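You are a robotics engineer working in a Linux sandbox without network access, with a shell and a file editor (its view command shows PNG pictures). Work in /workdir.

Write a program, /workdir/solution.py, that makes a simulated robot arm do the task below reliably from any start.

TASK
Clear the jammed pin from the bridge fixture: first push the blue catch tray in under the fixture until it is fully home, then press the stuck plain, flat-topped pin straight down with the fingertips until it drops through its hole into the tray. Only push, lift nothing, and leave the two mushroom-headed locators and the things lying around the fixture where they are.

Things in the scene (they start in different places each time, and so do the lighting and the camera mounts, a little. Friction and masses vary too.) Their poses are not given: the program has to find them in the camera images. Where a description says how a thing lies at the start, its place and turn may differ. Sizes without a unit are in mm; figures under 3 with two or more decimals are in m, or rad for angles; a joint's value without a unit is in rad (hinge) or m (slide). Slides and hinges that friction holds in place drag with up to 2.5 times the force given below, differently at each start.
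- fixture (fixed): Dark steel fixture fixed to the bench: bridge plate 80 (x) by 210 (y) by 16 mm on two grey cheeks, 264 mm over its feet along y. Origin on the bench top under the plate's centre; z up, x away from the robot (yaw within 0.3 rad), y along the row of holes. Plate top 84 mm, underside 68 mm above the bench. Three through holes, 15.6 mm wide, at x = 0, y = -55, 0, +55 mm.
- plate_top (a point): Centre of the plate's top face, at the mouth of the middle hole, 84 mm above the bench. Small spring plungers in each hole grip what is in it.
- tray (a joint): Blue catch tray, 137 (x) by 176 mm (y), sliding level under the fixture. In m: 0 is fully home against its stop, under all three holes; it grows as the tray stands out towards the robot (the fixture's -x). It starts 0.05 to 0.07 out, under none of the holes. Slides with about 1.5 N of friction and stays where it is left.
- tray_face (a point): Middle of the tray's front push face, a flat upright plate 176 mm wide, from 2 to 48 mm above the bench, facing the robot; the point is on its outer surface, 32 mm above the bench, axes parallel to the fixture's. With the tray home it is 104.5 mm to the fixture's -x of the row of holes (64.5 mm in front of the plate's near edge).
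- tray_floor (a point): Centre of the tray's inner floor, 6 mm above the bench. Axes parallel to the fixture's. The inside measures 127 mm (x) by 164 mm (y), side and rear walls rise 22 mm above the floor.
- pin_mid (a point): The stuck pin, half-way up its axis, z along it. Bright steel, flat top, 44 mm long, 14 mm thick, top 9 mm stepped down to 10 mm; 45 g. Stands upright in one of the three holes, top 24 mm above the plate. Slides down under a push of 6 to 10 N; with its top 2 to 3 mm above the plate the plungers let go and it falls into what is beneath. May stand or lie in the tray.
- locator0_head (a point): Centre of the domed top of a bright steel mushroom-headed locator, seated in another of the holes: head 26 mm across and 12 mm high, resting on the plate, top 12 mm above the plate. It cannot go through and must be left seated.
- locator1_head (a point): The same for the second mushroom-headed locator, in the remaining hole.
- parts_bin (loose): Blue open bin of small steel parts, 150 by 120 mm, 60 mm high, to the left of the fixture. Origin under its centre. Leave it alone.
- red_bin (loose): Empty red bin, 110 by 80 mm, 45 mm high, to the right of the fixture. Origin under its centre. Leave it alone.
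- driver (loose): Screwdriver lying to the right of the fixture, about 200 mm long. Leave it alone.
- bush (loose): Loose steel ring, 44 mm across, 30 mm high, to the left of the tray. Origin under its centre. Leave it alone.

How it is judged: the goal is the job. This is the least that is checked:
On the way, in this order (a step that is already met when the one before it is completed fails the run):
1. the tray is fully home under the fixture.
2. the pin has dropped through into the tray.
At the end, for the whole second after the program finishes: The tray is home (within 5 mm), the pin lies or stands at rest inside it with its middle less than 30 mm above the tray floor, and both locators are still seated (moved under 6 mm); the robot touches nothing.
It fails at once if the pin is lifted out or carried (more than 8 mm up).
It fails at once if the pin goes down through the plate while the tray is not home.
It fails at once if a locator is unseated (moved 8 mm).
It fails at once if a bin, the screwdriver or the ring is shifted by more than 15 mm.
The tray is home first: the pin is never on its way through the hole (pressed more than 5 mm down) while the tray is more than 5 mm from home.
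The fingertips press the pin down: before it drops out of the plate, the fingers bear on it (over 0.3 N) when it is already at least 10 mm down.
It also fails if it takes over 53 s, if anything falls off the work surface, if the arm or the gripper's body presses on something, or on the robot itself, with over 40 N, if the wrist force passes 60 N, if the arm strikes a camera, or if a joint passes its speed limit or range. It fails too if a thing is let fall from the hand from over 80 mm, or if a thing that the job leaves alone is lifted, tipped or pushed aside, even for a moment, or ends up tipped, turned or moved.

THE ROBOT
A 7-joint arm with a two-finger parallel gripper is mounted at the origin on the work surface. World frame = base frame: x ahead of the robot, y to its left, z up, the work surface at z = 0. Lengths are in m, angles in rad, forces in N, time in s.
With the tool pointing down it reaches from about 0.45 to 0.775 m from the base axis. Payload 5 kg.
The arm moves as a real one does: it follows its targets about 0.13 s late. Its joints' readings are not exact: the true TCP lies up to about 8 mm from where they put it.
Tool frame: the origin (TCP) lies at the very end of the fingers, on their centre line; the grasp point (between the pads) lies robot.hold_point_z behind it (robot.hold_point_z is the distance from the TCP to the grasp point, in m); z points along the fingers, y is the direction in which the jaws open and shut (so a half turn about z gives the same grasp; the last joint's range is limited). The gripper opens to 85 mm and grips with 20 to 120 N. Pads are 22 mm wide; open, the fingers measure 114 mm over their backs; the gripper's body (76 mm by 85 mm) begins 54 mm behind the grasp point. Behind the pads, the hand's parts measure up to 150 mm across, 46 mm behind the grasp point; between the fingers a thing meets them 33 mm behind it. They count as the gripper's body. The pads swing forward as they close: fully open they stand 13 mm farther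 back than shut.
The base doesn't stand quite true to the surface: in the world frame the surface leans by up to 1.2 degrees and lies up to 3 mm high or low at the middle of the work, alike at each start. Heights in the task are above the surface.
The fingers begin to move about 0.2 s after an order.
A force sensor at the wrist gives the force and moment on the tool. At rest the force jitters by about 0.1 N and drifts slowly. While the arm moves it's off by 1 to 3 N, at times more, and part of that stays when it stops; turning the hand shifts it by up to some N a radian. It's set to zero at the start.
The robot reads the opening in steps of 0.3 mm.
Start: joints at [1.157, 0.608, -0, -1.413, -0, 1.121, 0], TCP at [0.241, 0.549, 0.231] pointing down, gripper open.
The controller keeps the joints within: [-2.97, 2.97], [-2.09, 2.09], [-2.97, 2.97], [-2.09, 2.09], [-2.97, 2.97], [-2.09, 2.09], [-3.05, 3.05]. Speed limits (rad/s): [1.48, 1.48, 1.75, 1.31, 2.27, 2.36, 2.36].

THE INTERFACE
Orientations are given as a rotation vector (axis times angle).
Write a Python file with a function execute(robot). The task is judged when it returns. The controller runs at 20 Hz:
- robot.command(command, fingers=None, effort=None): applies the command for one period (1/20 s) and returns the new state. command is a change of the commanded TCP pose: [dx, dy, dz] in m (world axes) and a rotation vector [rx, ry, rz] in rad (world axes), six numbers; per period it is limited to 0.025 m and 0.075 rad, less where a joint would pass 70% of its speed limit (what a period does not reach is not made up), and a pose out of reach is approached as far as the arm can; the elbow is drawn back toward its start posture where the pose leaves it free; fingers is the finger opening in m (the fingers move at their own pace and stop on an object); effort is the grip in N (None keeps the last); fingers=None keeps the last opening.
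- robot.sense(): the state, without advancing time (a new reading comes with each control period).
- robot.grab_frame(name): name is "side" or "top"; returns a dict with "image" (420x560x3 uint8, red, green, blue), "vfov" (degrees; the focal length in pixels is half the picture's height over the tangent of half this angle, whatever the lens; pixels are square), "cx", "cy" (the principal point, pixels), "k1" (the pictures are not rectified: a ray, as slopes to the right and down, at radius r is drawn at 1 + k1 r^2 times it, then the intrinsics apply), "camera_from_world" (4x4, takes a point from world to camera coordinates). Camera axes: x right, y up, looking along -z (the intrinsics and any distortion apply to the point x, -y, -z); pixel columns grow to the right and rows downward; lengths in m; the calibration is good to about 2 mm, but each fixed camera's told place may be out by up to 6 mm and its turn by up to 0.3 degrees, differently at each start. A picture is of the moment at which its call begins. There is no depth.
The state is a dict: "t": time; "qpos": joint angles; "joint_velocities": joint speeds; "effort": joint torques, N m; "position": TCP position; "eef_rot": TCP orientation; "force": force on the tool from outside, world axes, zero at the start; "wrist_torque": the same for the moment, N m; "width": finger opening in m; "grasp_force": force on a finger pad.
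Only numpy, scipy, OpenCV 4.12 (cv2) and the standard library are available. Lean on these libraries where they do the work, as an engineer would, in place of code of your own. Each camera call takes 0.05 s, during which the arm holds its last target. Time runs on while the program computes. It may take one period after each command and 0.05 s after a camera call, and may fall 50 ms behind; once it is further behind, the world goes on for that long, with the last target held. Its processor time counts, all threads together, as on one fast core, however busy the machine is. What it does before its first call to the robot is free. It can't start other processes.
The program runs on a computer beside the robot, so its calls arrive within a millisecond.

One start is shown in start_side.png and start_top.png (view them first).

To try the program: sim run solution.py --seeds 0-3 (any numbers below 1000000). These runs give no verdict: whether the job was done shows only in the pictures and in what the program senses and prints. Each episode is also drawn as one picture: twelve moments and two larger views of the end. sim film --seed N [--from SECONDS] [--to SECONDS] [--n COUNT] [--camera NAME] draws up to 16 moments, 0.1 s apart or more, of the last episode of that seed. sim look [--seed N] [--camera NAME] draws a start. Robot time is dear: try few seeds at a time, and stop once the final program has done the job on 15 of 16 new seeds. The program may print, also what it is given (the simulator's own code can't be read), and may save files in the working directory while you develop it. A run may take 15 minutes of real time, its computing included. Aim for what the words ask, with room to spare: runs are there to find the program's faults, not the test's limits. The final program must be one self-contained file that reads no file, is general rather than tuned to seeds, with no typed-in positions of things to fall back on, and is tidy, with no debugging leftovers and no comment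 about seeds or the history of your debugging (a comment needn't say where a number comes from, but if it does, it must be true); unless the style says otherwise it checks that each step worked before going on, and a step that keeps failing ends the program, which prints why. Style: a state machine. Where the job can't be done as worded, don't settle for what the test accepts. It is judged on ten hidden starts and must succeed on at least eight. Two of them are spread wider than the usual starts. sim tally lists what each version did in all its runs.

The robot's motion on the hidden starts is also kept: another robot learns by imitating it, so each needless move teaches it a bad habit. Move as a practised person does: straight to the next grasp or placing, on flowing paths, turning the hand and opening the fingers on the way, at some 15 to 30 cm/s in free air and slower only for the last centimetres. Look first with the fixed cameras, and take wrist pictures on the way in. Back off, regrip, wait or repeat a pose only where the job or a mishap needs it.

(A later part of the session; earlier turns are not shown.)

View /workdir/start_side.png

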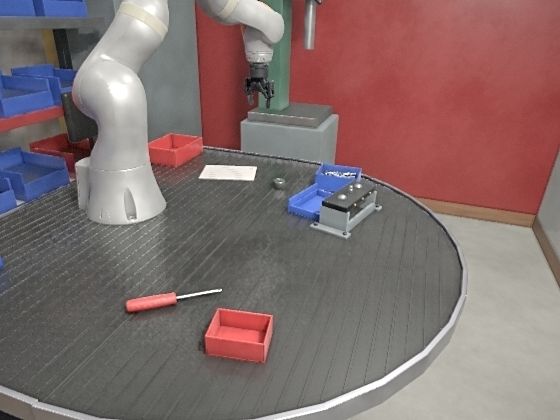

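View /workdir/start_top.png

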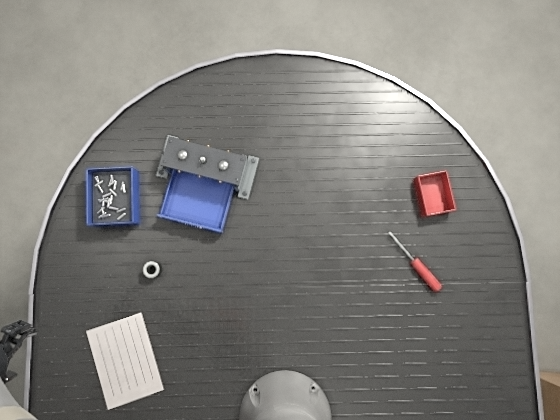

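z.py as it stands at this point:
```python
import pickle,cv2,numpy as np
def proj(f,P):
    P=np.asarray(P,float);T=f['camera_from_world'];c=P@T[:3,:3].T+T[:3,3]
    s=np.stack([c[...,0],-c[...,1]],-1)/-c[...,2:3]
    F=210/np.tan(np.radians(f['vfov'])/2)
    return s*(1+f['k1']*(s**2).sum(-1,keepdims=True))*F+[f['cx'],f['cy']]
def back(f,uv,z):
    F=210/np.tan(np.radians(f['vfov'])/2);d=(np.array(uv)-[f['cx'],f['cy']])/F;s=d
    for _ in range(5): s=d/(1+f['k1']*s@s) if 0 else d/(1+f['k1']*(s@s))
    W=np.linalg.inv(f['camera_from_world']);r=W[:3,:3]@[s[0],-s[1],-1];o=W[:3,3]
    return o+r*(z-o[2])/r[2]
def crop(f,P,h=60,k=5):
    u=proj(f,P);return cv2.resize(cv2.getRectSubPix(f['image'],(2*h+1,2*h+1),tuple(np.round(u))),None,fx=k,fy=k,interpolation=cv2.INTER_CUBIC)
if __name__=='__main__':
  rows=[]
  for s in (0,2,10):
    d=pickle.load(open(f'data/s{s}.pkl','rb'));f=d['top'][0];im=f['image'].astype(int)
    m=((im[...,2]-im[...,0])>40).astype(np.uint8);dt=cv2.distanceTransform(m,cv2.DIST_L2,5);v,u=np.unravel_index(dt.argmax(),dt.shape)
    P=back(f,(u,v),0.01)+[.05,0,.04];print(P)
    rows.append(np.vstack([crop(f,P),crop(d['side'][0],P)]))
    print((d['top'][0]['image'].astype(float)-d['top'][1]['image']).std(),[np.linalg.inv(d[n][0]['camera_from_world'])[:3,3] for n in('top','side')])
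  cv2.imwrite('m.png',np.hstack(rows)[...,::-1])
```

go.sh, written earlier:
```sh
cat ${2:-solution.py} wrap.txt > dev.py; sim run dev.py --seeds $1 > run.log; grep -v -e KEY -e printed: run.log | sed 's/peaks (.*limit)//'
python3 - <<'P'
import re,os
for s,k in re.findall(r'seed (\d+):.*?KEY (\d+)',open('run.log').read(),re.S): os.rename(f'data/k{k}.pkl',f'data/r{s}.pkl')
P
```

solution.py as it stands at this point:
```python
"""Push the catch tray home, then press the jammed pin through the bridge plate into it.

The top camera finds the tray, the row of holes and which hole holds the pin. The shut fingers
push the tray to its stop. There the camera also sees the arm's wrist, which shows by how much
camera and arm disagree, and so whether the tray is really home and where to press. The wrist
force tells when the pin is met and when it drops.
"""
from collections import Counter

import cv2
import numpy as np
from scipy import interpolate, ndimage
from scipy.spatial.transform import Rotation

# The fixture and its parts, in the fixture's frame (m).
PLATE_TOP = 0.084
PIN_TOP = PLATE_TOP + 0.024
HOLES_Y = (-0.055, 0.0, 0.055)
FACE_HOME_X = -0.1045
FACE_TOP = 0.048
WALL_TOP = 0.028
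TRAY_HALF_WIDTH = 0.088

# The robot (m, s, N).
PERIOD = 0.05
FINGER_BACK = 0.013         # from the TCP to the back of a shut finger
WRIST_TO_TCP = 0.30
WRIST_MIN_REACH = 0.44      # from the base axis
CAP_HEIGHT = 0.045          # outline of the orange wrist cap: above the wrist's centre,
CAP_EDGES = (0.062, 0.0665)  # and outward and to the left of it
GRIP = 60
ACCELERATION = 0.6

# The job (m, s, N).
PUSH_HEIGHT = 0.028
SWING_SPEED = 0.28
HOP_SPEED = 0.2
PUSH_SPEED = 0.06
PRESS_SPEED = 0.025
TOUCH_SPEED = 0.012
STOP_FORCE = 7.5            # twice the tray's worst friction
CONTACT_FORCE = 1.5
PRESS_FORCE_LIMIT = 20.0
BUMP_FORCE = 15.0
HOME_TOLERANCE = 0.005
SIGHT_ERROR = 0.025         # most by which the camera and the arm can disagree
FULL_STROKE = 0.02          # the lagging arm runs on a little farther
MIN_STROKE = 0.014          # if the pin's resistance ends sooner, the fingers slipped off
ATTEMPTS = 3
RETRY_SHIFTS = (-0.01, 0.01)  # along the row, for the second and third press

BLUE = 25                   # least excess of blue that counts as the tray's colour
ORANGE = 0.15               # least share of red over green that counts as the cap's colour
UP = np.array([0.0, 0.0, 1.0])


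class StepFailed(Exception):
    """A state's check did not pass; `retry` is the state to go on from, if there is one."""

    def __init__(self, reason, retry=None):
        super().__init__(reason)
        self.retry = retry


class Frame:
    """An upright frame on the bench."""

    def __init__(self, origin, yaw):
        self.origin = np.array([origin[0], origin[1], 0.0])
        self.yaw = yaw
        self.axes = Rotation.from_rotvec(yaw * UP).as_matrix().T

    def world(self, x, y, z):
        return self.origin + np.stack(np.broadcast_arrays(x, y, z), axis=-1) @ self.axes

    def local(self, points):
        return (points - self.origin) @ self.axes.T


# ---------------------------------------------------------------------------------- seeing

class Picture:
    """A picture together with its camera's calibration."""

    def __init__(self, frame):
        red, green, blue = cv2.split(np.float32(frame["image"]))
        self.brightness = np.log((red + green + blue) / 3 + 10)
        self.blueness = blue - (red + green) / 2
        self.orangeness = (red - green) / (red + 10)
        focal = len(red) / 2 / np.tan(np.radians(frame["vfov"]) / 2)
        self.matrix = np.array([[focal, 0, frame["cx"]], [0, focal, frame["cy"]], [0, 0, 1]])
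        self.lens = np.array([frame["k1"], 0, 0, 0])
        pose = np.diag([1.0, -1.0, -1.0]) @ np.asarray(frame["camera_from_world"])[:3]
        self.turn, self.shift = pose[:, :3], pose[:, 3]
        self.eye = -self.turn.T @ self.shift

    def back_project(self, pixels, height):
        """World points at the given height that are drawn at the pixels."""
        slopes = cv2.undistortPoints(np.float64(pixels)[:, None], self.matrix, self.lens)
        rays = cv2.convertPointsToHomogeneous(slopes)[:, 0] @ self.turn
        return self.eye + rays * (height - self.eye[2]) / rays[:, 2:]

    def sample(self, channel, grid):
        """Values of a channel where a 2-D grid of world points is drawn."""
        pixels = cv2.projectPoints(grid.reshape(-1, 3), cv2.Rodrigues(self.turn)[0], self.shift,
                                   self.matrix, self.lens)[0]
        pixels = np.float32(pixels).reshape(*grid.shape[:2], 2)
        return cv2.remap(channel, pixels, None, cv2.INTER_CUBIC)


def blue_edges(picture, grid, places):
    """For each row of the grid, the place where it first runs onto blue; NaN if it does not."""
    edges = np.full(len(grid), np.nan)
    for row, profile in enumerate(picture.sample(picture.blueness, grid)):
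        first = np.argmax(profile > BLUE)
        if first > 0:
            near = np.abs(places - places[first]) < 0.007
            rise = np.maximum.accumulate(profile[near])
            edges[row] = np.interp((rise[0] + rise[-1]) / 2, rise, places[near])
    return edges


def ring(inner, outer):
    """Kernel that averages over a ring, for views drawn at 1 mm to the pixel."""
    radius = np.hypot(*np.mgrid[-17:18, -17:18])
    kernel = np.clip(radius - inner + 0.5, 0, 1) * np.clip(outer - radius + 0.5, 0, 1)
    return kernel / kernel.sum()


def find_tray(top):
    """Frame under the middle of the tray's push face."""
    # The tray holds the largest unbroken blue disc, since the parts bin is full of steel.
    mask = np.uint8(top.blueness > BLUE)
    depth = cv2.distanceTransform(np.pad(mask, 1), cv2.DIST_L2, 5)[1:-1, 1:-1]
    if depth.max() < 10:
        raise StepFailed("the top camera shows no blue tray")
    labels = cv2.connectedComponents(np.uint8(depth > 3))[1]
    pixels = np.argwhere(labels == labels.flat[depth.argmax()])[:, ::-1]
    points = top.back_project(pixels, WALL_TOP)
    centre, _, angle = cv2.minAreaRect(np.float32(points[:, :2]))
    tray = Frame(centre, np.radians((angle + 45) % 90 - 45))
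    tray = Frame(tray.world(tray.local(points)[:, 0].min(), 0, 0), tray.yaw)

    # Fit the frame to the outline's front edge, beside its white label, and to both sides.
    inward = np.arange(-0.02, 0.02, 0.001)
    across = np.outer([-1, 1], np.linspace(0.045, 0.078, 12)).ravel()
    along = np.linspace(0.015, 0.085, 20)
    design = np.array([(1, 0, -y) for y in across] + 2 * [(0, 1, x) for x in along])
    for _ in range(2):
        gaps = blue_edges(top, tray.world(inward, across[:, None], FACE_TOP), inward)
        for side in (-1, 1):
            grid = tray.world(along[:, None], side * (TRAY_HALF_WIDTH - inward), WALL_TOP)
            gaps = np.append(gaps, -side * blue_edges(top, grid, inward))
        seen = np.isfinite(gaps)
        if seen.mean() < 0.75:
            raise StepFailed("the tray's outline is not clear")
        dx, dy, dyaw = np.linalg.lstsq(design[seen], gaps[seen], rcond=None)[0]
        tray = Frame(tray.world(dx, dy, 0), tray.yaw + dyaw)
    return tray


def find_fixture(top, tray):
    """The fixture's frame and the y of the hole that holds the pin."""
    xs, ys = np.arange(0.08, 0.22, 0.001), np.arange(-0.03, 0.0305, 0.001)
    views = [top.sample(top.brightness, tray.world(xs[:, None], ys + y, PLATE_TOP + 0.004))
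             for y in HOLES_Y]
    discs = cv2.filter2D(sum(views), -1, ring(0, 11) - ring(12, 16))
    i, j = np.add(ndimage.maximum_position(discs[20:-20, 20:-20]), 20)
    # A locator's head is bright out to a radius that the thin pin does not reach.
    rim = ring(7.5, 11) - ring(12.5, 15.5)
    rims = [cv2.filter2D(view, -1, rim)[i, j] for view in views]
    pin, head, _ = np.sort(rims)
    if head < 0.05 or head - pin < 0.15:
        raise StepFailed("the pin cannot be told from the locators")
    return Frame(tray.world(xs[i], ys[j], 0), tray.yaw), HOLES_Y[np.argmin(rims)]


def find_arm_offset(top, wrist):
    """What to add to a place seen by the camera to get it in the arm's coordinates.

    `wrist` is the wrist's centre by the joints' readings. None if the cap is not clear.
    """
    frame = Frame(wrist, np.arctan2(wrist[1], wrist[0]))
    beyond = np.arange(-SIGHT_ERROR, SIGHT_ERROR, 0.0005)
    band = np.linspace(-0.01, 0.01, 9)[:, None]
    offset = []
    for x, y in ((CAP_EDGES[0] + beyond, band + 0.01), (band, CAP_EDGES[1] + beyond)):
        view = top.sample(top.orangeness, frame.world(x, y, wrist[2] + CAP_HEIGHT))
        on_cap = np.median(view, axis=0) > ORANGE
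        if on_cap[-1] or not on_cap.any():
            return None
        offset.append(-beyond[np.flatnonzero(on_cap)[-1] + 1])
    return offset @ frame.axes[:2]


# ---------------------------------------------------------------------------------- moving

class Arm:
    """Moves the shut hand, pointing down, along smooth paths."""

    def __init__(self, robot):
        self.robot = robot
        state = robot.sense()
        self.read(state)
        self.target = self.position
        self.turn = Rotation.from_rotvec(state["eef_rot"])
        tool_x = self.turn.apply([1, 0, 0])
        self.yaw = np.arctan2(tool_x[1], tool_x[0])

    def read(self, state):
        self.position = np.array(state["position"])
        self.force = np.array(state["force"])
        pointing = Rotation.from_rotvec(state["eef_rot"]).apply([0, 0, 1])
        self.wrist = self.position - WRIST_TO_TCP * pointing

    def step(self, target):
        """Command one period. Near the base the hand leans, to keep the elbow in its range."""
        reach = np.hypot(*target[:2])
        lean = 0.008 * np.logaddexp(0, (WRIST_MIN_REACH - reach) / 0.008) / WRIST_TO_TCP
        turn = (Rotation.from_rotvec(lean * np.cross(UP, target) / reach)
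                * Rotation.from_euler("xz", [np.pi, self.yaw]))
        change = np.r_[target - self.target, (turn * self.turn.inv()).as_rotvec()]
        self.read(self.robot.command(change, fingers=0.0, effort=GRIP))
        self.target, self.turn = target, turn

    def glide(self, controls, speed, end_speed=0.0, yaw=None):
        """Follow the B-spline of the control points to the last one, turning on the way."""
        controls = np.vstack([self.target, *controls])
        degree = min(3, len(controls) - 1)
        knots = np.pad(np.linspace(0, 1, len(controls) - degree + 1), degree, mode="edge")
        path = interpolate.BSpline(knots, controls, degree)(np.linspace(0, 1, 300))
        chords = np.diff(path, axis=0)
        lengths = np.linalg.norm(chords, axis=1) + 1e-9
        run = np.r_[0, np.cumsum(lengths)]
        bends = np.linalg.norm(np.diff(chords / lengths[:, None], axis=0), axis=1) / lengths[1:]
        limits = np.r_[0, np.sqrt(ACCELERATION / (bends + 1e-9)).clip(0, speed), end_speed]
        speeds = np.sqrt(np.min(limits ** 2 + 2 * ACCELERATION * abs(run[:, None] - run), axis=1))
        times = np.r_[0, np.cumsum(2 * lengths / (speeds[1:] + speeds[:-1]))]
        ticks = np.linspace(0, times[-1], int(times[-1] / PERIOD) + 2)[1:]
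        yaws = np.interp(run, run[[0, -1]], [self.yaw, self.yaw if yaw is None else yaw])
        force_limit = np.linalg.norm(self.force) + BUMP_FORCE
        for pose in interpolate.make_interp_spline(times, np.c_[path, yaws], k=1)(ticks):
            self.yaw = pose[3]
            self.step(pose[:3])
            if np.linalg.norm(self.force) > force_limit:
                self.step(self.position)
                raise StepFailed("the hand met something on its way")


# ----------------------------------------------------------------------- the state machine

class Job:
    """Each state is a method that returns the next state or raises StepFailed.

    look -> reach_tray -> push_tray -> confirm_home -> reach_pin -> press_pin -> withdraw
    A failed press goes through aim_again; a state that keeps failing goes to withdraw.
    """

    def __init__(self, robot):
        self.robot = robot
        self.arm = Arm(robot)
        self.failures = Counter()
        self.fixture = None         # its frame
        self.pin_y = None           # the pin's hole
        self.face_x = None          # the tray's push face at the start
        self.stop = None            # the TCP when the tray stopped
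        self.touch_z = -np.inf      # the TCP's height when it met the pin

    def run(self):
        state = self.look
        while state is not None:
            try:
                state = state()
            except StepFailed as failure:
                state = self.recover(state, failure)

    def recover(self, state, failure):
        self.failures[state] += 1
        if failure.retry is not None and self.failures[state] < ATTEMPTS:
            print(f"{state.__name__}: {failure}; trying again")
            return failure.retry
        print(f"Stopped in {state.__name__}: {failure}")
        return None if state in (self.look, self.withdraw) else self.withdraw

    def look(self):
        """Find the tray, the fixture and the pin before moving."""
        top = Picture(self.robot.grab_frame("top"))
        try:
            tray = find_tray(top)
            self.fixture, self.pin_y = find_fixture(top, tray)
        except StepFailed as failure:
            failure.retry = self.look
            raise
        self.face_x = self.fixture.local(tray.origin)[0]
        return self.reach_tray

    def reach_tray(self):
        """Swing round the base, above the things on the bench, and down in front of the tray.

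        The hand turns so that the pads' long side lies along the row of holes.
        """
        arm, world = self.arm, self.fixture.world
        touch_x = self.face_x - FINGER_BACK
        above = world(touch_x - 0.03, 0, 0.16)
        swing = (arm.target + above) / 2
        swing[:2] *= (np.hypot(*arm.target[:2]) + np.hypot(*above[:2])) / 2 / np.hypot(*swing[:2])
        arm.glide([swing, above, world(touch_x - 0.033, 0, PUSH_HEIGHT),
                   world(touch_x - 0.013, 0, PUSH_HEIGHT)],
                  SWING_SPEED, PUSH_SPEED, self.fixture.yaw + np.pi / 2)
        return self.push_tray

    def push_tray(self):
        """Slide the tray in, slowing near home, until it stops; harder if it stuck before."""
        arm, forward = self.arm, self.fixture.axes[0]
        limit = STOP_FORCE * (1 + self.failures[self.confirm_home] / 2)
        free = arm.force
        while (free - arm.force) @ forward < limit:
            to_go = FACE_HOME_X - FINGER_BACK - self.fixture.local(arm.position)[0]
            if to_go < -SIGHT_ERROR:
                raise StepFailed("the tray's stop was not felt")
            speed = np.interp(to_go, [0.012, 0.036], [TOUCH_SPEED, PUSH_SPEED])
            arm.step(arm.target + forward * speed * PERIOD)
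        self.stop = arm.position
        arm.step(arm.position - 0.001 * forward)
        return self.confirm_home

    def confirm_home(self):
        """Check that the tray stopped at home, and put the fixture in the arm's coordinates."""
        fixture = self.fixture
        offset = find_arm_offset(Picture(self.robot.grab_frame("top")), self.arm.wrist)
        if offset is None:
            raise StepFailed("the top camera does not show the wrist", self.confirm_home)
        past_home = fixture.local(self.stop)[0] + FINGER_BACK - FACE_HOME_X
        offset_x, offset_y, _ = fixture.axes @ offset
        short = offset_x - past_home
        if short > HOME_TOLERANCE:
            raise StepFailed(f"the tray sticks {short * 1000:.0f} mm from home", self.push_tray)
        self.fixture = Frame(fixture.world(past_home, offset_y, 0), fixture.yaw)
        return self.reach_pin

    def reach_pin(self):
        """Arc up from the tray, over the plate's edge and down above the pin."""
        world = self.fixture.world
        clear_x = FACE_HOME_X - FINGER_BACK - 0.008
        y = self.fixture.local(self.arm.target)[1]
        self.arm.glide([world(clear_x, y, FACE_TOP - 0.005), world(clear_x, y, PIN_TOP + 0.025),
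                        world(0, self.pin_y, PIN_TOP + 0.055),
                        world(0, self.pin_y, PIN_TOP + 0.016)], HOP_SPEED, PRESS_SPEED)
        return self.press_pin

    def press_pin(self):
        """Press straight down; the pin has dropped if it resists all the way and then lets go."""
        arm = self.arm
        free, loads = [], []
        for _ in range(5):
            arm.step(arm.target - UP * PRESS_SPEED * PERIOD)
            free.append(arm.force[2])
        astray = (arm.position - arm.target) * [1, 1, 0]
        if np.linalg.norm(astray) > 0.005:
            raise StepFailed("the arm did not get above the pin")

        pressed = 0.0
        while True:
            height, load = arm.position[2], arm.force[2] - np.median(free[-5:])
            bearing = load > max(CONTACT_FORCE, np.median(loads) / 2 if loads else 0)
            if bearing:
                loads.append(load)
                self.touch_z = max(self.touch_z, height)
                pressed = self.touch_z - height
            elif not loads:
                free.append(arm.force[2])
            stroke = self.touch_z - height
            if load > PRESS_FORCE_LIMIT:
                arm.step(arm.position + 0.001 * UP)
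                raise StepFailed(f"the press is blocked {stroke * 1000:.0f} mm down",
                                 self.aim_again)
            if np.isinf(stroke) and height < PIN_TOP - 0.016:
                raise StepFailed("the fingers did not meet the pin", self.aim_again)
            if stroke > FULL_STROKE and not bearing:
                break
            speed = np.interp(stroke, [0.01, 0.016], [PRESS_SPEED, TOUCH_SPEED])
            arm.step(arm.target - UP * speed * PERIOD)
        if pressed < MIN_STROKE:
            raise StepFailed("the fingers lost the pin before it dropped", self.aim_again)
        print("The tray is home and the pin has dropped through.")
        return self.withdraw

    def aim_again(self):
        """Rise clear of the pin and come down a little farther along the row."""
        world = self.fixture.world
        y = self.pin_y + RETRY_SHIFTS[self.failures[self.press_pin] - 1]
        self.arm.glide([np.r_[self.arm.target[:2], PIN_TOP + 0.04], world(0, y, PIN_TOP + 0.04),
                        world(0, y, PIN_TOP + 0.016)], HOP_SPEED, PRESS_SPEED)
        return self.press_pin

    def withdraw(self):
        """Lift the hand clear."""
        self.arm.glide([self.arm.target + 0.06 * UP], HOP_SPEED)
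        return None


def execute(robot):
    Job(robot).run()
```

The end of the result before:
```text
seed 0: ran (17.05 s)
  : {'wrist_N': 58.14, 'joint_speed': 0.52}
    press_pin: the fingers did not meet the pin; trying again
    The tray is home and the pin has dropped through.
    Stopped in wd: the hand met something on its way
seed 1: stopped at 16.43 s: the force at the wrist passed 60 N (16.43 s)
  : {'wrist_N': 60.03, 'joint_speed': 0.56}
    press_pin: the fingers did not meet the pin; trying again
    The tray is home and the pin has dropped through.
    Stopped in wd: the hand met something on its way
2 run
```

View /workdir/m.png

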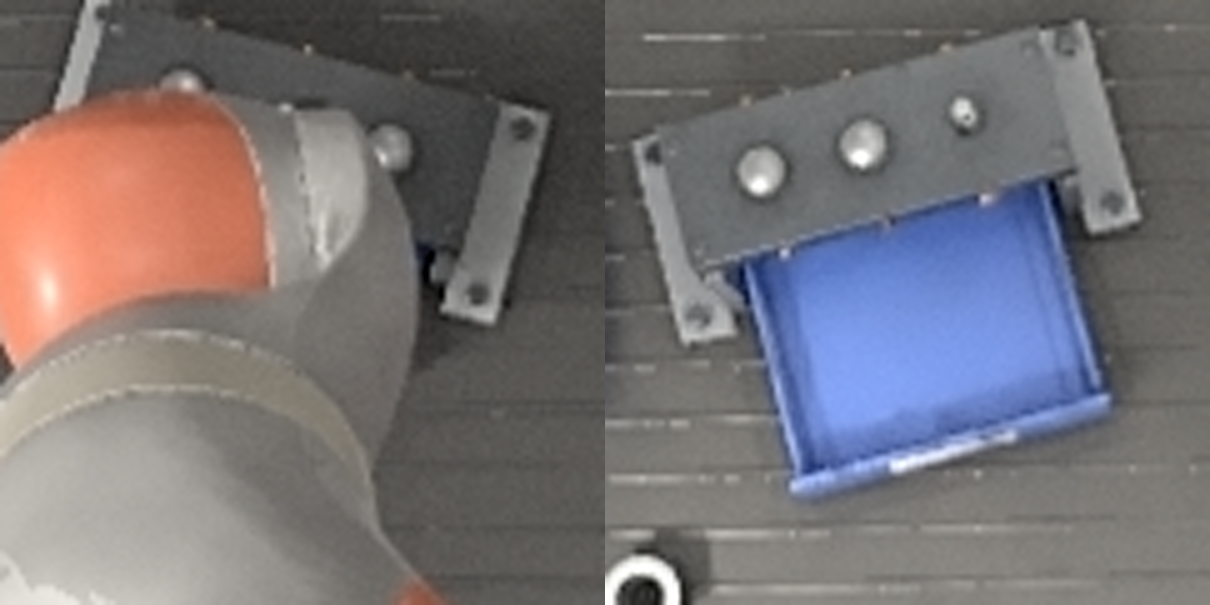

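```bash
cd /workdir; python3 - <<'E'
import pickle
from solution import *
for s in (0,1):
    d=pickle.load(open(f'data/r{s}.pkl','rb'));f=Frame(d['o'],d['yaw'])
    l=next(l for l in d['log'] if np.linalg.norm(l['force'])>17);print(l['t'],f.local(l['position']).round(3),(f.axes@l['force']).round())
E
```

```text
4.5 [-0.117  0.009  0.028] [-16.   1.   6.]
16.35 [-0.169  0.     0.034] [ 35.   2. -20.]
```

```bash
cd /workdir; sed -i 's/w(-.19,0,.034)/w(-.160,0,.034)/; s/\[w(-.19,0,.2)/[w(-.153,0,.045),w(-.153,0,.2)/; s/^Job.reach_pin,Job.withdraw=rp,wd/Job.withdraw=wd/' probe.py
bash go.sh 0-1 probe.py | grep -v drawn; python3 - <<'E'
import pickle,cv2,numpy as np
from z import crop
D=[pickle.load(open(f'data/r{s}.pkl','rb')) for s in (0,1)]
cv2.imwrite('m.png',np.hstack([crop(d['pics'][-2][2],d['o']+[-.08,0,.04]) for d in D])[...,::-1])
E
```

View /workdir/m.png

```text
seed 0: ran (17.6 s)
  : {'wrist_N': 14.75, 'joint_speed': 0.49}
    The tray is home and the pin has dropped through.
seed 1: ran (18.2 s)
  : {'wrist_N': 13.24, 'joint_speed': 0.55}
    The tray is home and the pin has dropped through.
2 run
```

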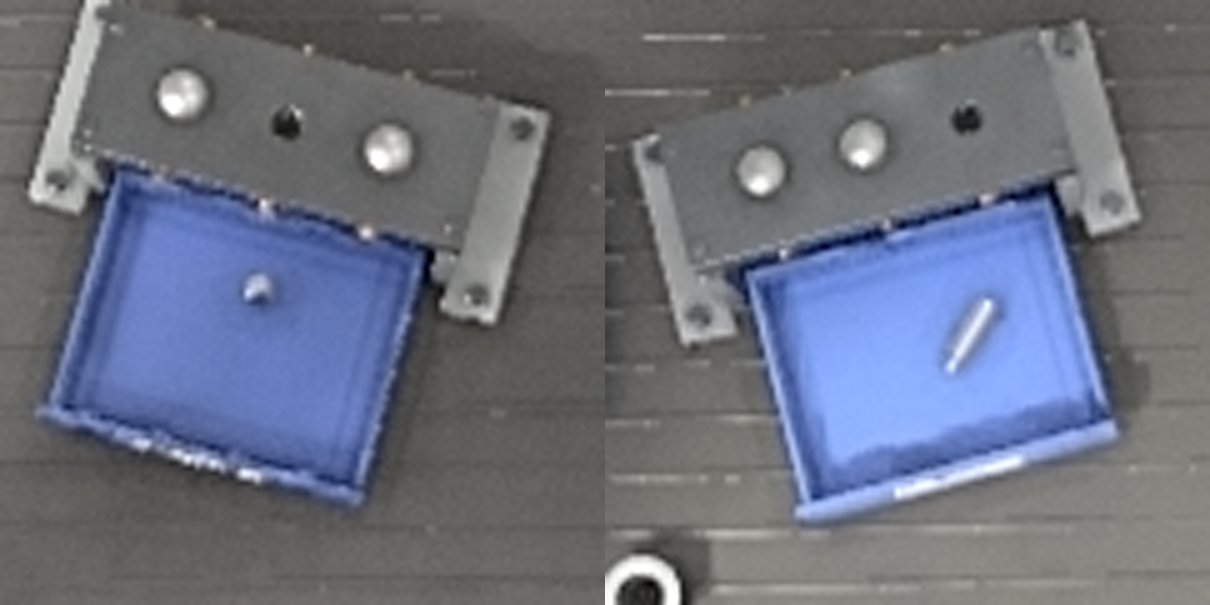

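```bash
cd /workdir; cp solution.py lk.py; cat >> lk.py <<'E'
def execute(robot):
    j=Job(robot);j.look();print('R %.3f %.3f %.2f %.3f %.1f'%(*j.fixture.origin[:2],j.fixture.yaw,j.pin_y,(FACE_HOME_X-j.face_x)*1e3))
E
sim run lk.py --seeds 24-55 | grep -v -e peaks -e printed -e drawn | paste - - 
```

```text
seed 24: ran (1.35 s)	    R 0.683 -0.085 0.00 -0.055 65.5
seed 25: ran (1.35 s)	    R 0.652 -0.038 -0.07 -0.055 65.5
seed 26: ran (1.35 s)	    R 0.663 -0.061 0.11 -0.055 56.5
seed 27: ran (1.35 s)	    R 0.652 -0.090 -0.10 -0.055 61.5
seed 28: ran (1.35 s)	    R 0.655 0.185 -0.26 0.000 73.5
seed 29: ran (1.35 s)	    R 0.599 -0.107 -0.13 0.000 56.5
seed 30: ran (1.35 s)	    R 0.576 -0.098 0.05 -0.055 67.5
seed 31: ran (1.35 s)	    R 0.703 -0.030 -0.02 -0.055 64.5
seed 32: ran (1.35 s)	    R 0.663 0.032 -0.10 0.000 62.5
seed 33: ran (1.35 s)	    R 0.691 0.063 -0.14 0.000 53.5
seed 34: ran (1.35 s)	    R 0.623 0.169 0.08 0.055 71.5
seed 35: ran (1.35 s)	    R 0.627 -0.102 0.25 -0.055 53.5
seed 36: ran (1.35 s)	    R 0.587 -0.048 -0.06 0.000 58.5
seed 37: ran (1.35 s)	    R 0.601 -0.008 0.12 0.055 67.5
seed 38: ran (1.35 s)	    R 0.655 -0.082 0.08 -0.055 62.5
seed 39: ran (1.35 s)	    R 0.636 0.068 -0.10 -0.055 58.5
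seed 40: ran (1.35 s)	    R 0.585 -0.022 -0.25 -0.055 52.5
seed 41: ran (1.35 s)	    R 0.624 -0.003 0.18 -0.055 66.5
seed 42: ran (1.35 s)	    R 0.655 -0.090 0.11 0.000 64.5
seed 43: ran (1.35 s)	    R 0.558 -0.128 0.19 0.055 60.5
seed 44: ran (1.35 s)	    R 0.632 -0.140 0.27 0.055 66.5
seed 45: ran (1.35 s)	    R 0.651 -0.071 0.18 0.000 72.5
seed 46: ran (1.35 s)	    R 0.587 -0.076 0.06 0.000 65.5
seed 47: ran (1.35 s)	    R 0.652 0.093 -0.22 0.055 66.5
seed 48: ran (1.35 s)	    R 0.590 -0.077 0.11 -0.055 59.5
seed 49: ran (1.35 s)	    R 0.700 0.022 0.06 0.055 73.5
seed 50: ran (1.35 s)	    R 0.680 0.004 0.26 -0.055 56.5
seed 51: ran (1.35 s)	    R 0.636 -0.092 -0.16 -0.055 56.5
seed 52: ran (1.35 s)	    R 0.692 0.025 -0.28 0.000 54.5
seed 53: ran (1.35 s)	    R 0.608 0.078 0.25 0.000 55.5
seed 54: ran (1.35 s)	    R 0.677 -0.039 0.03 -0.055 61.5
seed 55: ran (1.35 s)	    R 0.675 0.021 -0.15 0.055 56.5
32 run
```

```bash
cd /workdir; cp solution.py probe.py; cat >> probe.py <<'E'
def wd(self):
    for i in range(100): self.robot.grab_frame('side')
Job.withdraw=wd
E
for s in 47 52 55; do bash go.sh $s probe.py | grep -v drawn; done; python3 - <<'E'
import pickle,cv2,numpy as np
from z import crop
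from solution import Frame
R=[]
for s in (47,52,55):
    d=pickle.load(open(f'data/r{s}.pkl','rb'));P=Frame(d['o'],d['yaw']).world(0,d['pin_y'],.02);S=[f for n,_,f in d['pics'] if n=='side']
    R.append(np.hstack([crop(S[i],P,15,7) for i in (0,2,4,8,14,24,40,60,99)]))
    C=np.array([cv2.GaussianBlur(np.float32(crop(f,P,15,1)).mean(2),(3,3),0) for f in S]);print(s,np.abs(C-C[-10:].mean(0)).max((1,2))[::3].round().astype(int))
cv2.imwrite('m.png',np.vstack(R)[...,::-1])
E
```

View /workdir/m.png

```text
seed 47: stopped at 12.95 s: the program stopped with an error, or used up its computing time (12.95 s)
  : {'wrist_N': 14.12, 'joint_speed': 0.57}
    Traceback (most recent call last):
      File "/workdir/dev.py", line 421, in execute
        pickle.dump(dict(log=t.log,pics=t.pics,o=j.fixture.origin,yaw=j.fixture.yaw,**{a:b for a,b in vars(j).items() if isinstance(b,float)}),open(f'data/k{k}.pkl','wb'))
        ~~~~~~~~~~~^^^^^^^^^^^^^^^^^^^^^^^^^^^^^^^^^^^^^^^^^^^^^^^^^^^^^^^^^^^^^^^^^^^^^^^^^^^^^^^^^^^^^^^^^^^^^^^^^^^^^^^^^^^^^^^^^^^^^^^^^^^^^^^^^^^^^^^^^^^^^^^^^^^^^^^^
    OSError: [Errno 27] File too large
    The tray is home and the pin has dropped through.
1 run
seed 52: stopped at 13.30 s: the program stopped with an error, or used up its computing time (13.3 s)
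  : {'wrist_N': 12.09, 'joint_speed': 0.55}
    Traceback (most recent call last):
      File "/workdir/dev.py", line 421, in execute
        pickle.dump(dict(log=t.log,pics=t.pics,o=j.fixture.origin,yaw=j.fixture.yaw,**{a:b for a,b in vars(j).items() if isinstance(b,float)}),open(f'data/k{k}.pkl','wb'))
        ~~~~~~~~~~~^^^^^^^^^^^^^^^^^^^^^^^^^^^^^^^^^^^^^^^^^^^^^^^^^^^^^^^^^^^^^^^^^^^^^^^^^^^^^^^^^^^^^^^^^^^^^^^^^^^^^^^^^^^^^^^^^^^^^^^^^^^^^^^^^^^^^^^^^^^^^^^^^^^^^^^^
    OSError: [Errno 27] File too large
    The tray is home and the pin has dropped through.
1 run
seed 55: stopped at 14.30 s: the program stopped with an error, or used up its computing time (14.3 s)
  : {'wrist_N': 13.23, 'joint_speed': 0.59}
    Traceback (most recent call last):
      File "/workdir/dev.py", line 421, in execute
        pickle.dump(dict(log=t.log,pics=t.pics,o=j.fixture.origin,yaw=j.fixture.yaw,**{a:b for a,b in vars(j).items() if isinstance(b,float)}),open(f'data/k{k}.pkl','wb'))
        ~~~~~~~~~~~^^^^^^^^^^^^^^^^^^^^^^^^^^^^^^^^^^^^^^^^^^^^^^^^^^^^^^^^^^^^^^^^^^^^^^^^^^^^^^^^^^^^^^^^^^^^^^^^^^^^^^^^^^^^^^^^^^^^^^^^^^^^^^^^^^^^^^^^^^^^^^^^^^^^^^^^
    OSError: [Errno 27] File too large
    The tray is home and the pin has dropped through.
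1 run
Traceback (most recent call last):
  File "<stdin>", line 6, in <module>
_pickle.UnpicklingError: pickle data was truncated
```

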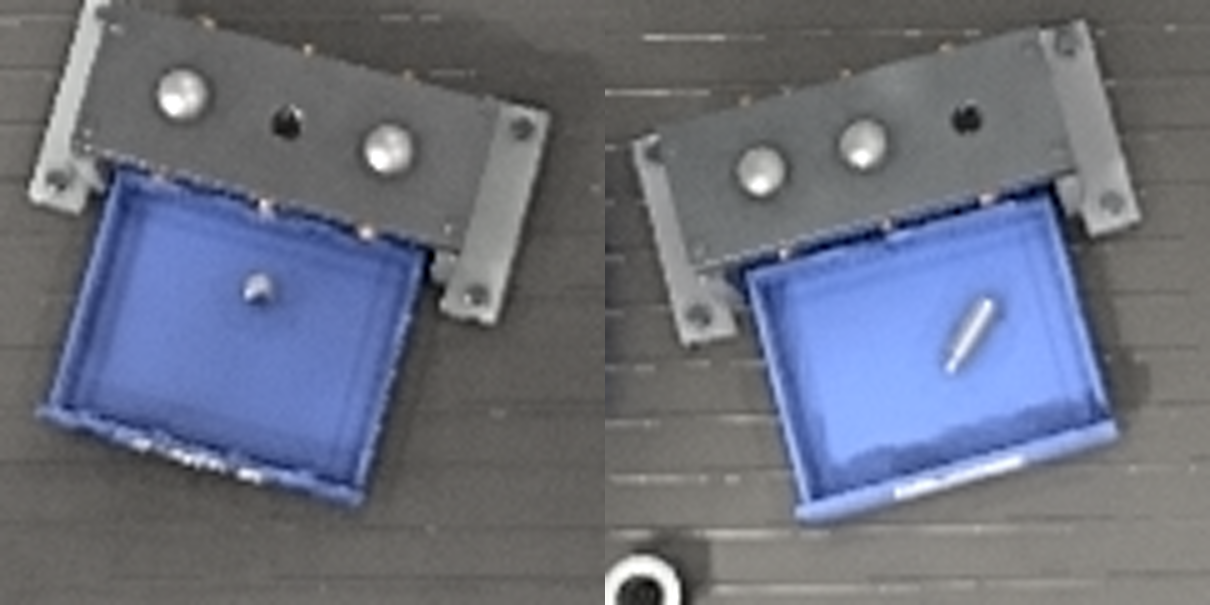

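```bash
cd /workdir; rm data/r{47,52,55}.pkl; cp solution.py probe.py; cat >> probe.py <<'E'
def wd(self):
    for i in range(18):
        self.robot.grab_frame('side')
        for _ in range(3): self.arm.step(self.arm.target)
Job.withdraw=wd
E
for s in 47 52 55; do bash go.sh $s probe.py | grep -v drawn; done; python3 - <<'E'
import pickle,cv2,numpy as np
from z import crop
from solution import Frame
R=[]
for s in (47,52,55):
    d=pickle.load(open(f'data/r{s}.pkl','rb'));P=Frame(d['o'],d['yaw']).world(0,d['pin_y'],.02);S=[f for n,_,f in d['pics'] if n=='side']
    R.append(np.hstack([crop(S[i],P,15,7) for i in (0,1,2,3,4,6,10,17)]))
    C=np.array([cv2.GaussianBlur(np.float32(crop(f,P,15,1)).mean(2),(3,3),0) for f in S]);print(s,np.abs(C-C[-4:].mean(0)).max((1,2)).round().astype(int))
cv2.imwrite('m.png',np.vstack(R)[...,::-1])
E
```

View /workdir/m.png

```text
seed 47: ran (12.85 s)
  : {'wrist_N': 14.12, 'joint_speed': 0.57}
    The tray is home and the pin has dropped through.
1 run
seed 52: ran (13.2 s)
  : {'wrist_N': 12.09, 'joint_speed': 0.55}
    The tray is home and the pin has dropped through.
1 run
seed 55: ran (14.2 s)
  : {'wrist_N': 13.23, 'joint_speed': 0.59}
    The tray is home and the pin has dropped through.
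1 run
47 [18 18 19 18 18 17 18 18 18 16 18 17 18 17 18 17 17 17 17]
52 [4 3 3 3 3 3 5 3 4 4 4 3 3 4 5 2 3 2 3]
55 [34 20 20  3  3  3  3  3  4  3  3  3  4  3  3  3  3  2  3]
```

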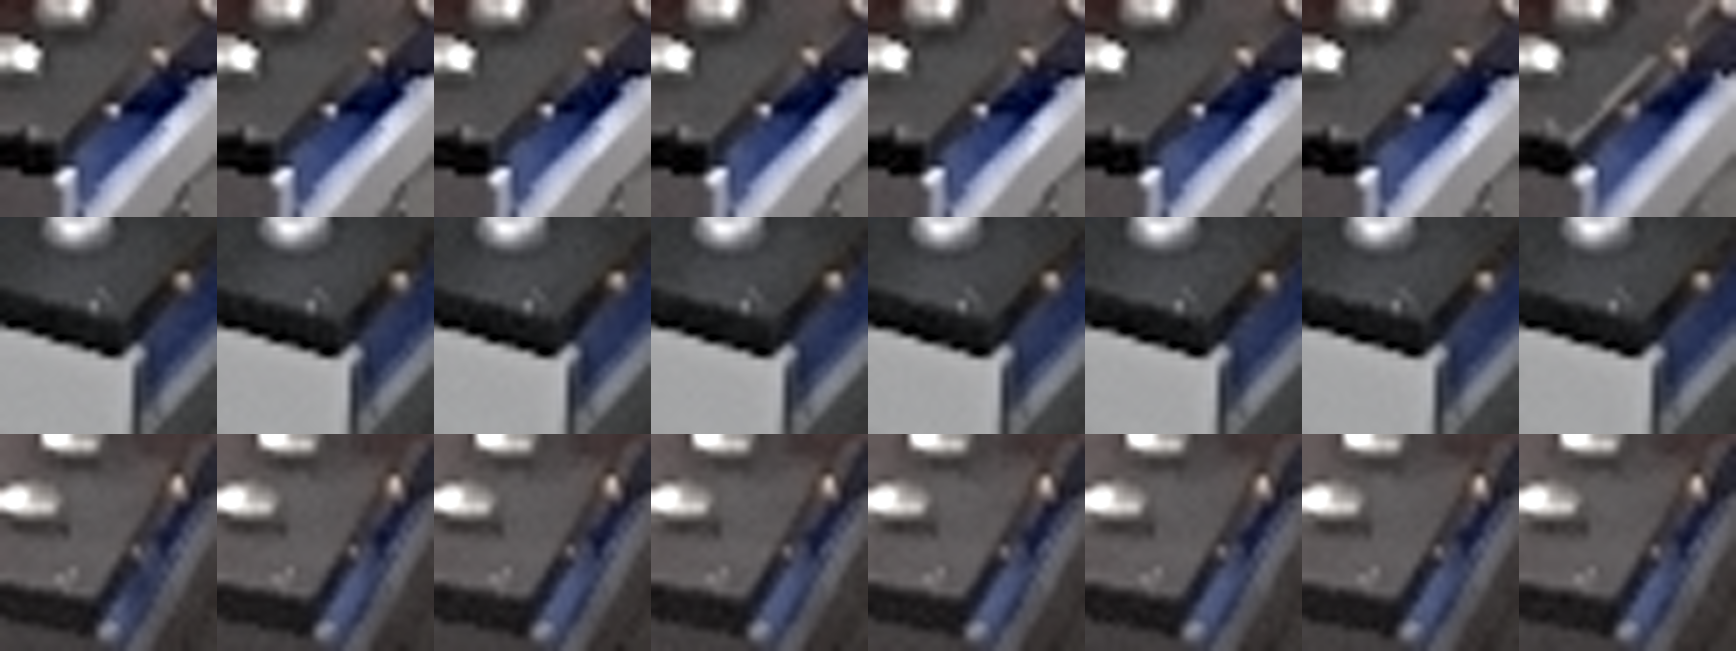

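```bash
cd /workdir; python3 - <<'E'
s=open('solution.py').read()
s=s.replace("ATTEMPTS = 3\n","SETTLE_TIME = 1.2\nATTEMPTS = 3\n")
s=s.replace('''"""Lift the hand clear."""
        self.arm.glide([self.arm.target + 0.06 * UP], HOP_SPEED)
''','''"""Lift the hand clear and let the pin, out of sight under the plate, come to rest."""
        self.arm.glide([self.arm.target + 0.06 * UP], HOP_SPEED)
        for _ in range(round(SETTLE_TIME / PERIOD)):
            self.arm.step(self.arm.target)
''')
open('solution.py','w').write(s)
E
grep -c SETTLE_TIME solution.py; sim run solution.py --seeds 1000-1015 > final.log; grep -v -e printed -e drawn final.log | sed 's/peaks (.*limit)//' | paste - - -; python3 - <<'E'
import re,cv2,numpy as np
P=re.findall(r'picture: (\S+)',open('final.log').read());print(len(P))
T=[cv2.resize(cv2.imread(p)[800:1060,720:1060],None,fx=1.45,fy=1.45,interpolation=cv2.INTER_CUBIC) for p in P]
while len(T)%4:T.append(T[0]*0)
cv2.imwrite('m.png',np.vstack([np.hstack(T[i:i+4]) for i in range(0,len(T),4)]))
E
```

View /workdir/m.png

```text
2
seed 1000: ran (11.0 s)	  : {'wrist_N': 14.85, 'joint_speed': 0.53}	    The tray is home and the pin has dropped through.
seed 1001: ran (8.95 s)	  : {'wrist_N': 12.65, 'joint_speed': 0.44}	    confirm_home: the top camera does not show the wrist; trying again
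    confirm_home: the top camera does not show the wrist; trying again	    Stopped in confirm_home: the top camera does not show the wrist	seed 1002: ran (11.6 s)
  : {'wrist_N': 11.58, 'joint_speed': 0.55}	    The tray is home and the pin has dropped through.	seed 1003: ran (11.45 s)
  : {'wrist_N': 10.22, 'joint_speed': 0.53}	    The tray is home and the pin has dropped through.	seed 1004: ran (12.05 s)
  : {'wrist_N': 15.34, 'joint_speed': 0.44}	    The tray is home and the pin has dropped through.	seed 1005: ran (12.3 s)
  : {'wrist_N': 15.07, 'joint_speed': 0.58}	    The tray is home and the pin has dropped through.	seed 1006: ran (12.0 s)
  : {'wrist_N': 11.38, 'joint_speed': 0.5}	    The tray is home and the pin has dropped through.	seed 1007: ran (11.7 s)
  : {'wrist_N': 10.6, 'joint_speed': 0.38}	    The tray is home and the pin has dropped through.	seed 1008: ran (11.4 s)
  : {'wrist_N': 14.57, 'joint_speed': 0.48}	    The tray is home and the pin has dropped through.	seed 1009: ran (11.65 s)
  : {'wrist_N': 15.44, 'joint_speed': 0.52}	    The tray is home and the pin has dropped through.	seed 1010: ran (12.3 s)
  : {'wrist_N': 10.87, 'joint_speed': 0.5}	    The tray is home and the pin has dropped through.	seed 1011: ran (11.1 s)
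  : {'wrist_N': 10.04, 'joint_speed': 0.51}	    The tray is home and the pin has dropped through.	seed 1012: ran (10.9 s)
  : {'wrist_N': 15.92, 'joint_speed': 0.59}	    The tray is home and the pin has dropped through.	seed 1013: ran (12.0 s)
  : {'wrist_N': 9.95, 'joint_speed': 0.62}	    The tray is home and the pin has dropped through.	seed 1014: ran (11.45 s)
  : {'wrist_N': 11.53, 'joint_speed': 0.5}	    The tray is home and the pin has dropped through.	seed 1015: ran (12.65 s)
  : {'wrist_N': 14.09, 'joint_speed': 0.57}	    The tray is home and the pin has dropped through.	16 run
16
```

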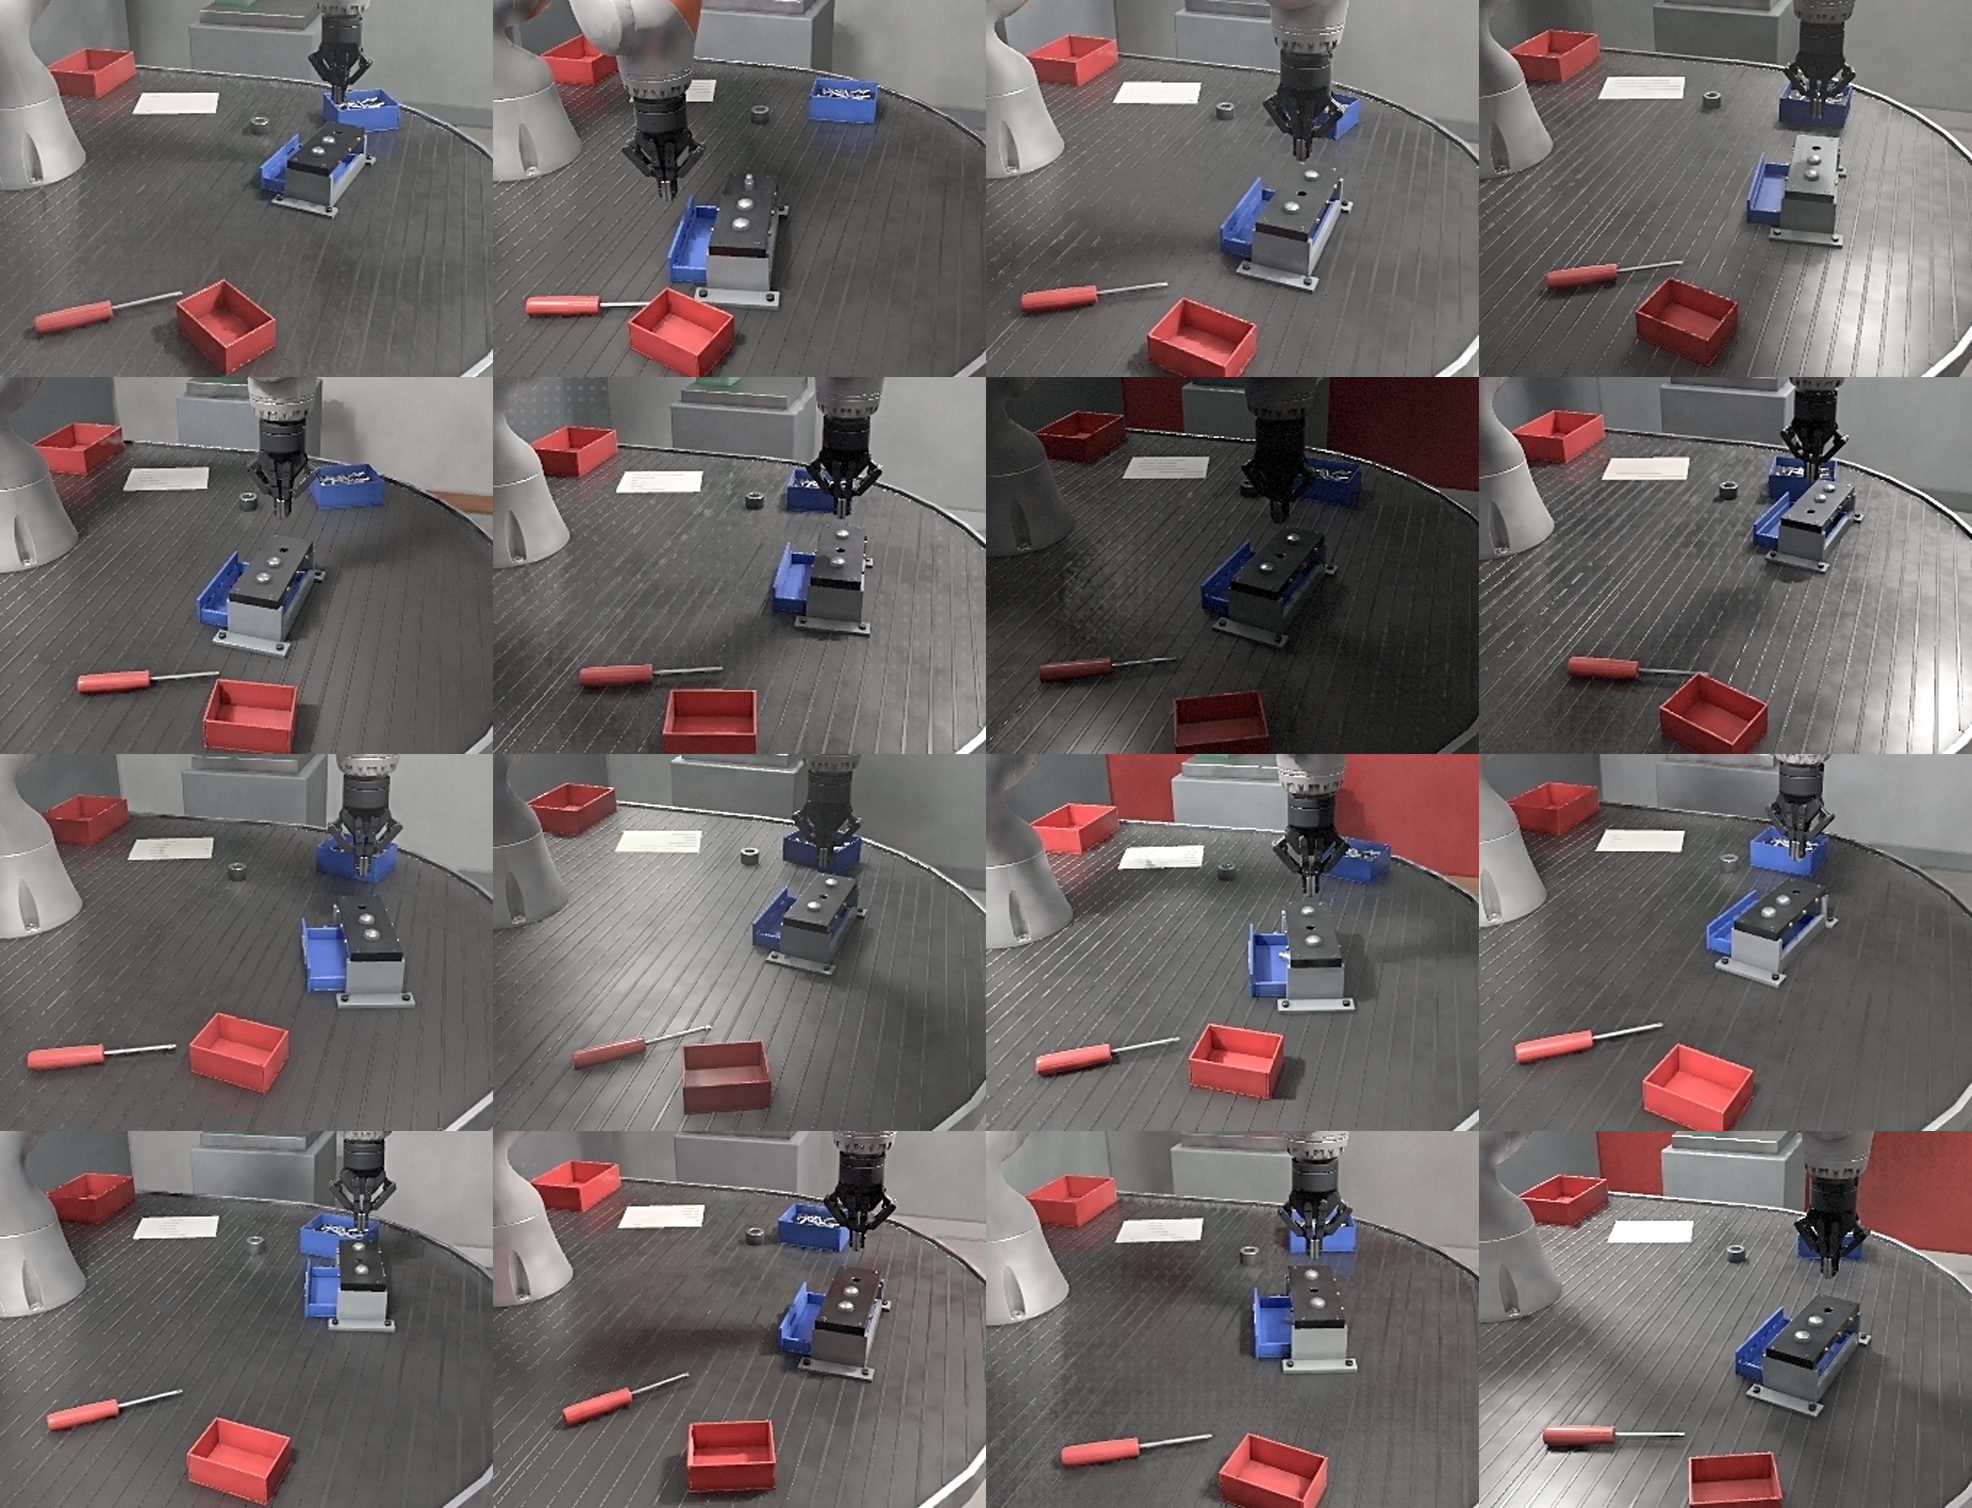

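```bash
cd /workdir; a=$(sim film --seed 1001 --from 5.4 --to 5.6 --n 2 --camera top | grep -o '/workdir\S*png'); b=$(sim film --seed 1010 --from 8.6 --to 11.9 --n 12 --camera side | grep -o '/workdir\S*png'); cp $a m.png; cp $b m2.png; sim tally | tail -30
```

View /workdir/m.png

View /workdir/m2.png

```text
version 1, cap.py: 2 runs, on seeds 0-1; peak wrist force 0 N, highest fall 0 mm, largest shift of a thing to be left alone 0 mm
version 2, cap.py: 24 runs, on seeds 0-23; peak wrist force 0 N, highest fall 0 mm, largest shift of a thing to be left alone 0 mm
version 3, exp.py: 1 runs, on seeds 7; peak wrist force 25 N, highest fall 21 mm, largest shift of a thing to be left alone 0 mm
version 4, dev.py: 8 runs, on seeds 7-14; peak wrist force 16 N, highest fall 30 mm, largest shift of a thing to be left alone 0 mm
version 5, dev.py: 7 runs, on seeds 7-13; peak wrist force 15 N, highest fall 0 mm, largest shift of a thing to be left alone 0 mm
version 6, dev.py: 6 runs, on seeds 18-23; peak wrist force 16 N, highest fall 32 mm, largest shift of a thing to be left alone 0 mm
version 7, dev.py: 2 runs, on seeds 0-1; peak wrist force 60 N, highest fall 33 mm, largest shift of a thing to be left alone 0 mm
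version 8, dev.py: 2 runs, on seeds 0-1; peak wrist force 15 N, highest fall 28 mm, largest shift of a thing to be left alone 0 mm
version 9, lk.py: 32 runs, on seeds 24-55; peak wrist force 0 N, highest fall 0 mm, largest shift of a thing to be left alone 0 mm
version 10, dev.py: 3 runs, on seeds 47,52,55; peak wrist force 14 N, highest fall 23 mm, largest shift of a thing to be left alone 0 mm
version 11, dev.py: 3 runs, on seeds 47,52,55; peak wrist force 14 N, highest fall 23 mm, largest shift of a thing to be left alone 0 mm
version 12, solution.py as it stands: 16 runs, on seeds 1000-1015; peak wrist force 16 N, highest fall 30 mm, largest shift of a thing to be left alone 0 mm
```

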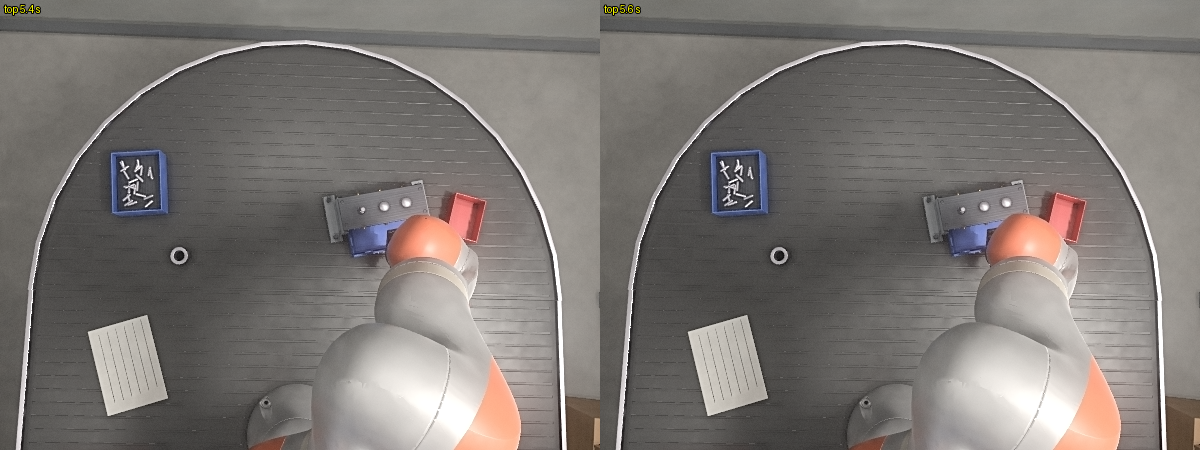

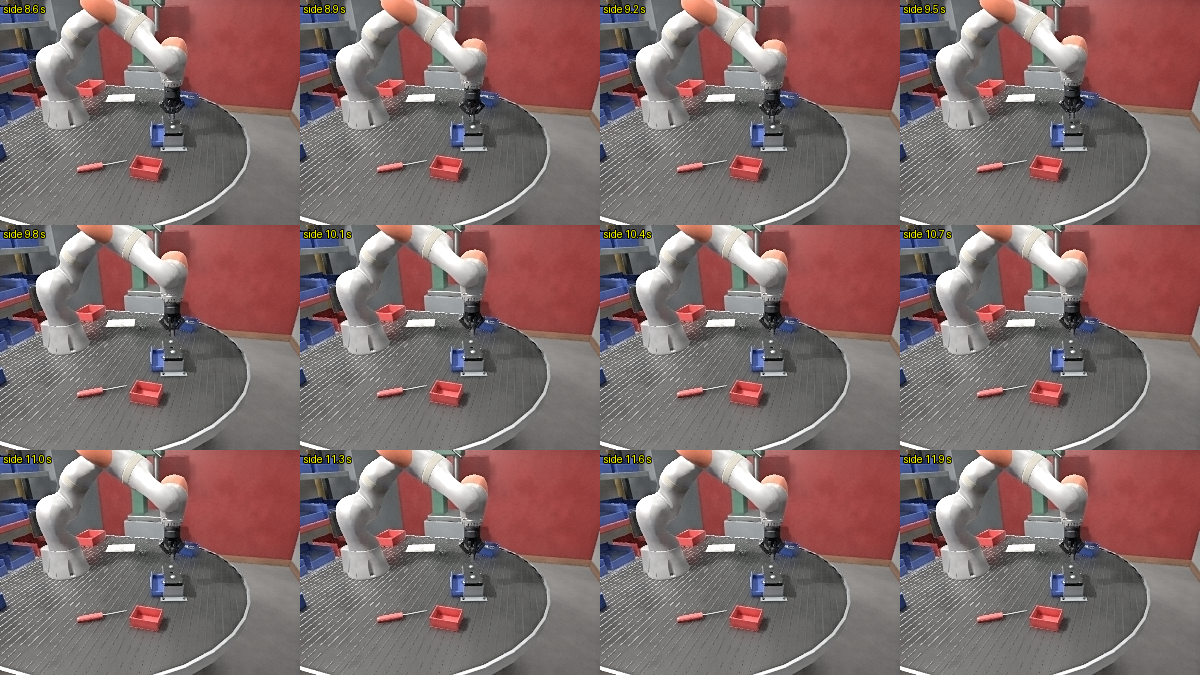

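```bash
cd /workdir; rm -rf data old pr __pycache__ cap.py cap.log z.py vis.py t.py exp.py show.py show2.py show3.py wrap.txt go.sh dev.py run.log probe.py cap_an.py an.py lk.py final.log m.png m2.png; ls; grep -n -i -e seed -e print -e pickle -e 'open(' solution.py; sim tally | tail -1
```

```text
pics
solution.py
start_side.png
start_top.png
281:            print(f"{state.__name__}: {failure}; trying again")
283:        print(f"Stopped in {state.__name__}: {failure}")
386:        print("The tray is home and the pin has dropped through.")
version 12, solution.py as it stands: 16 runs, on seeds 1000-1015; peak wrist force 16 N, highest fall 30 mm, largest shift of a thing to be left alone 0 mm
```

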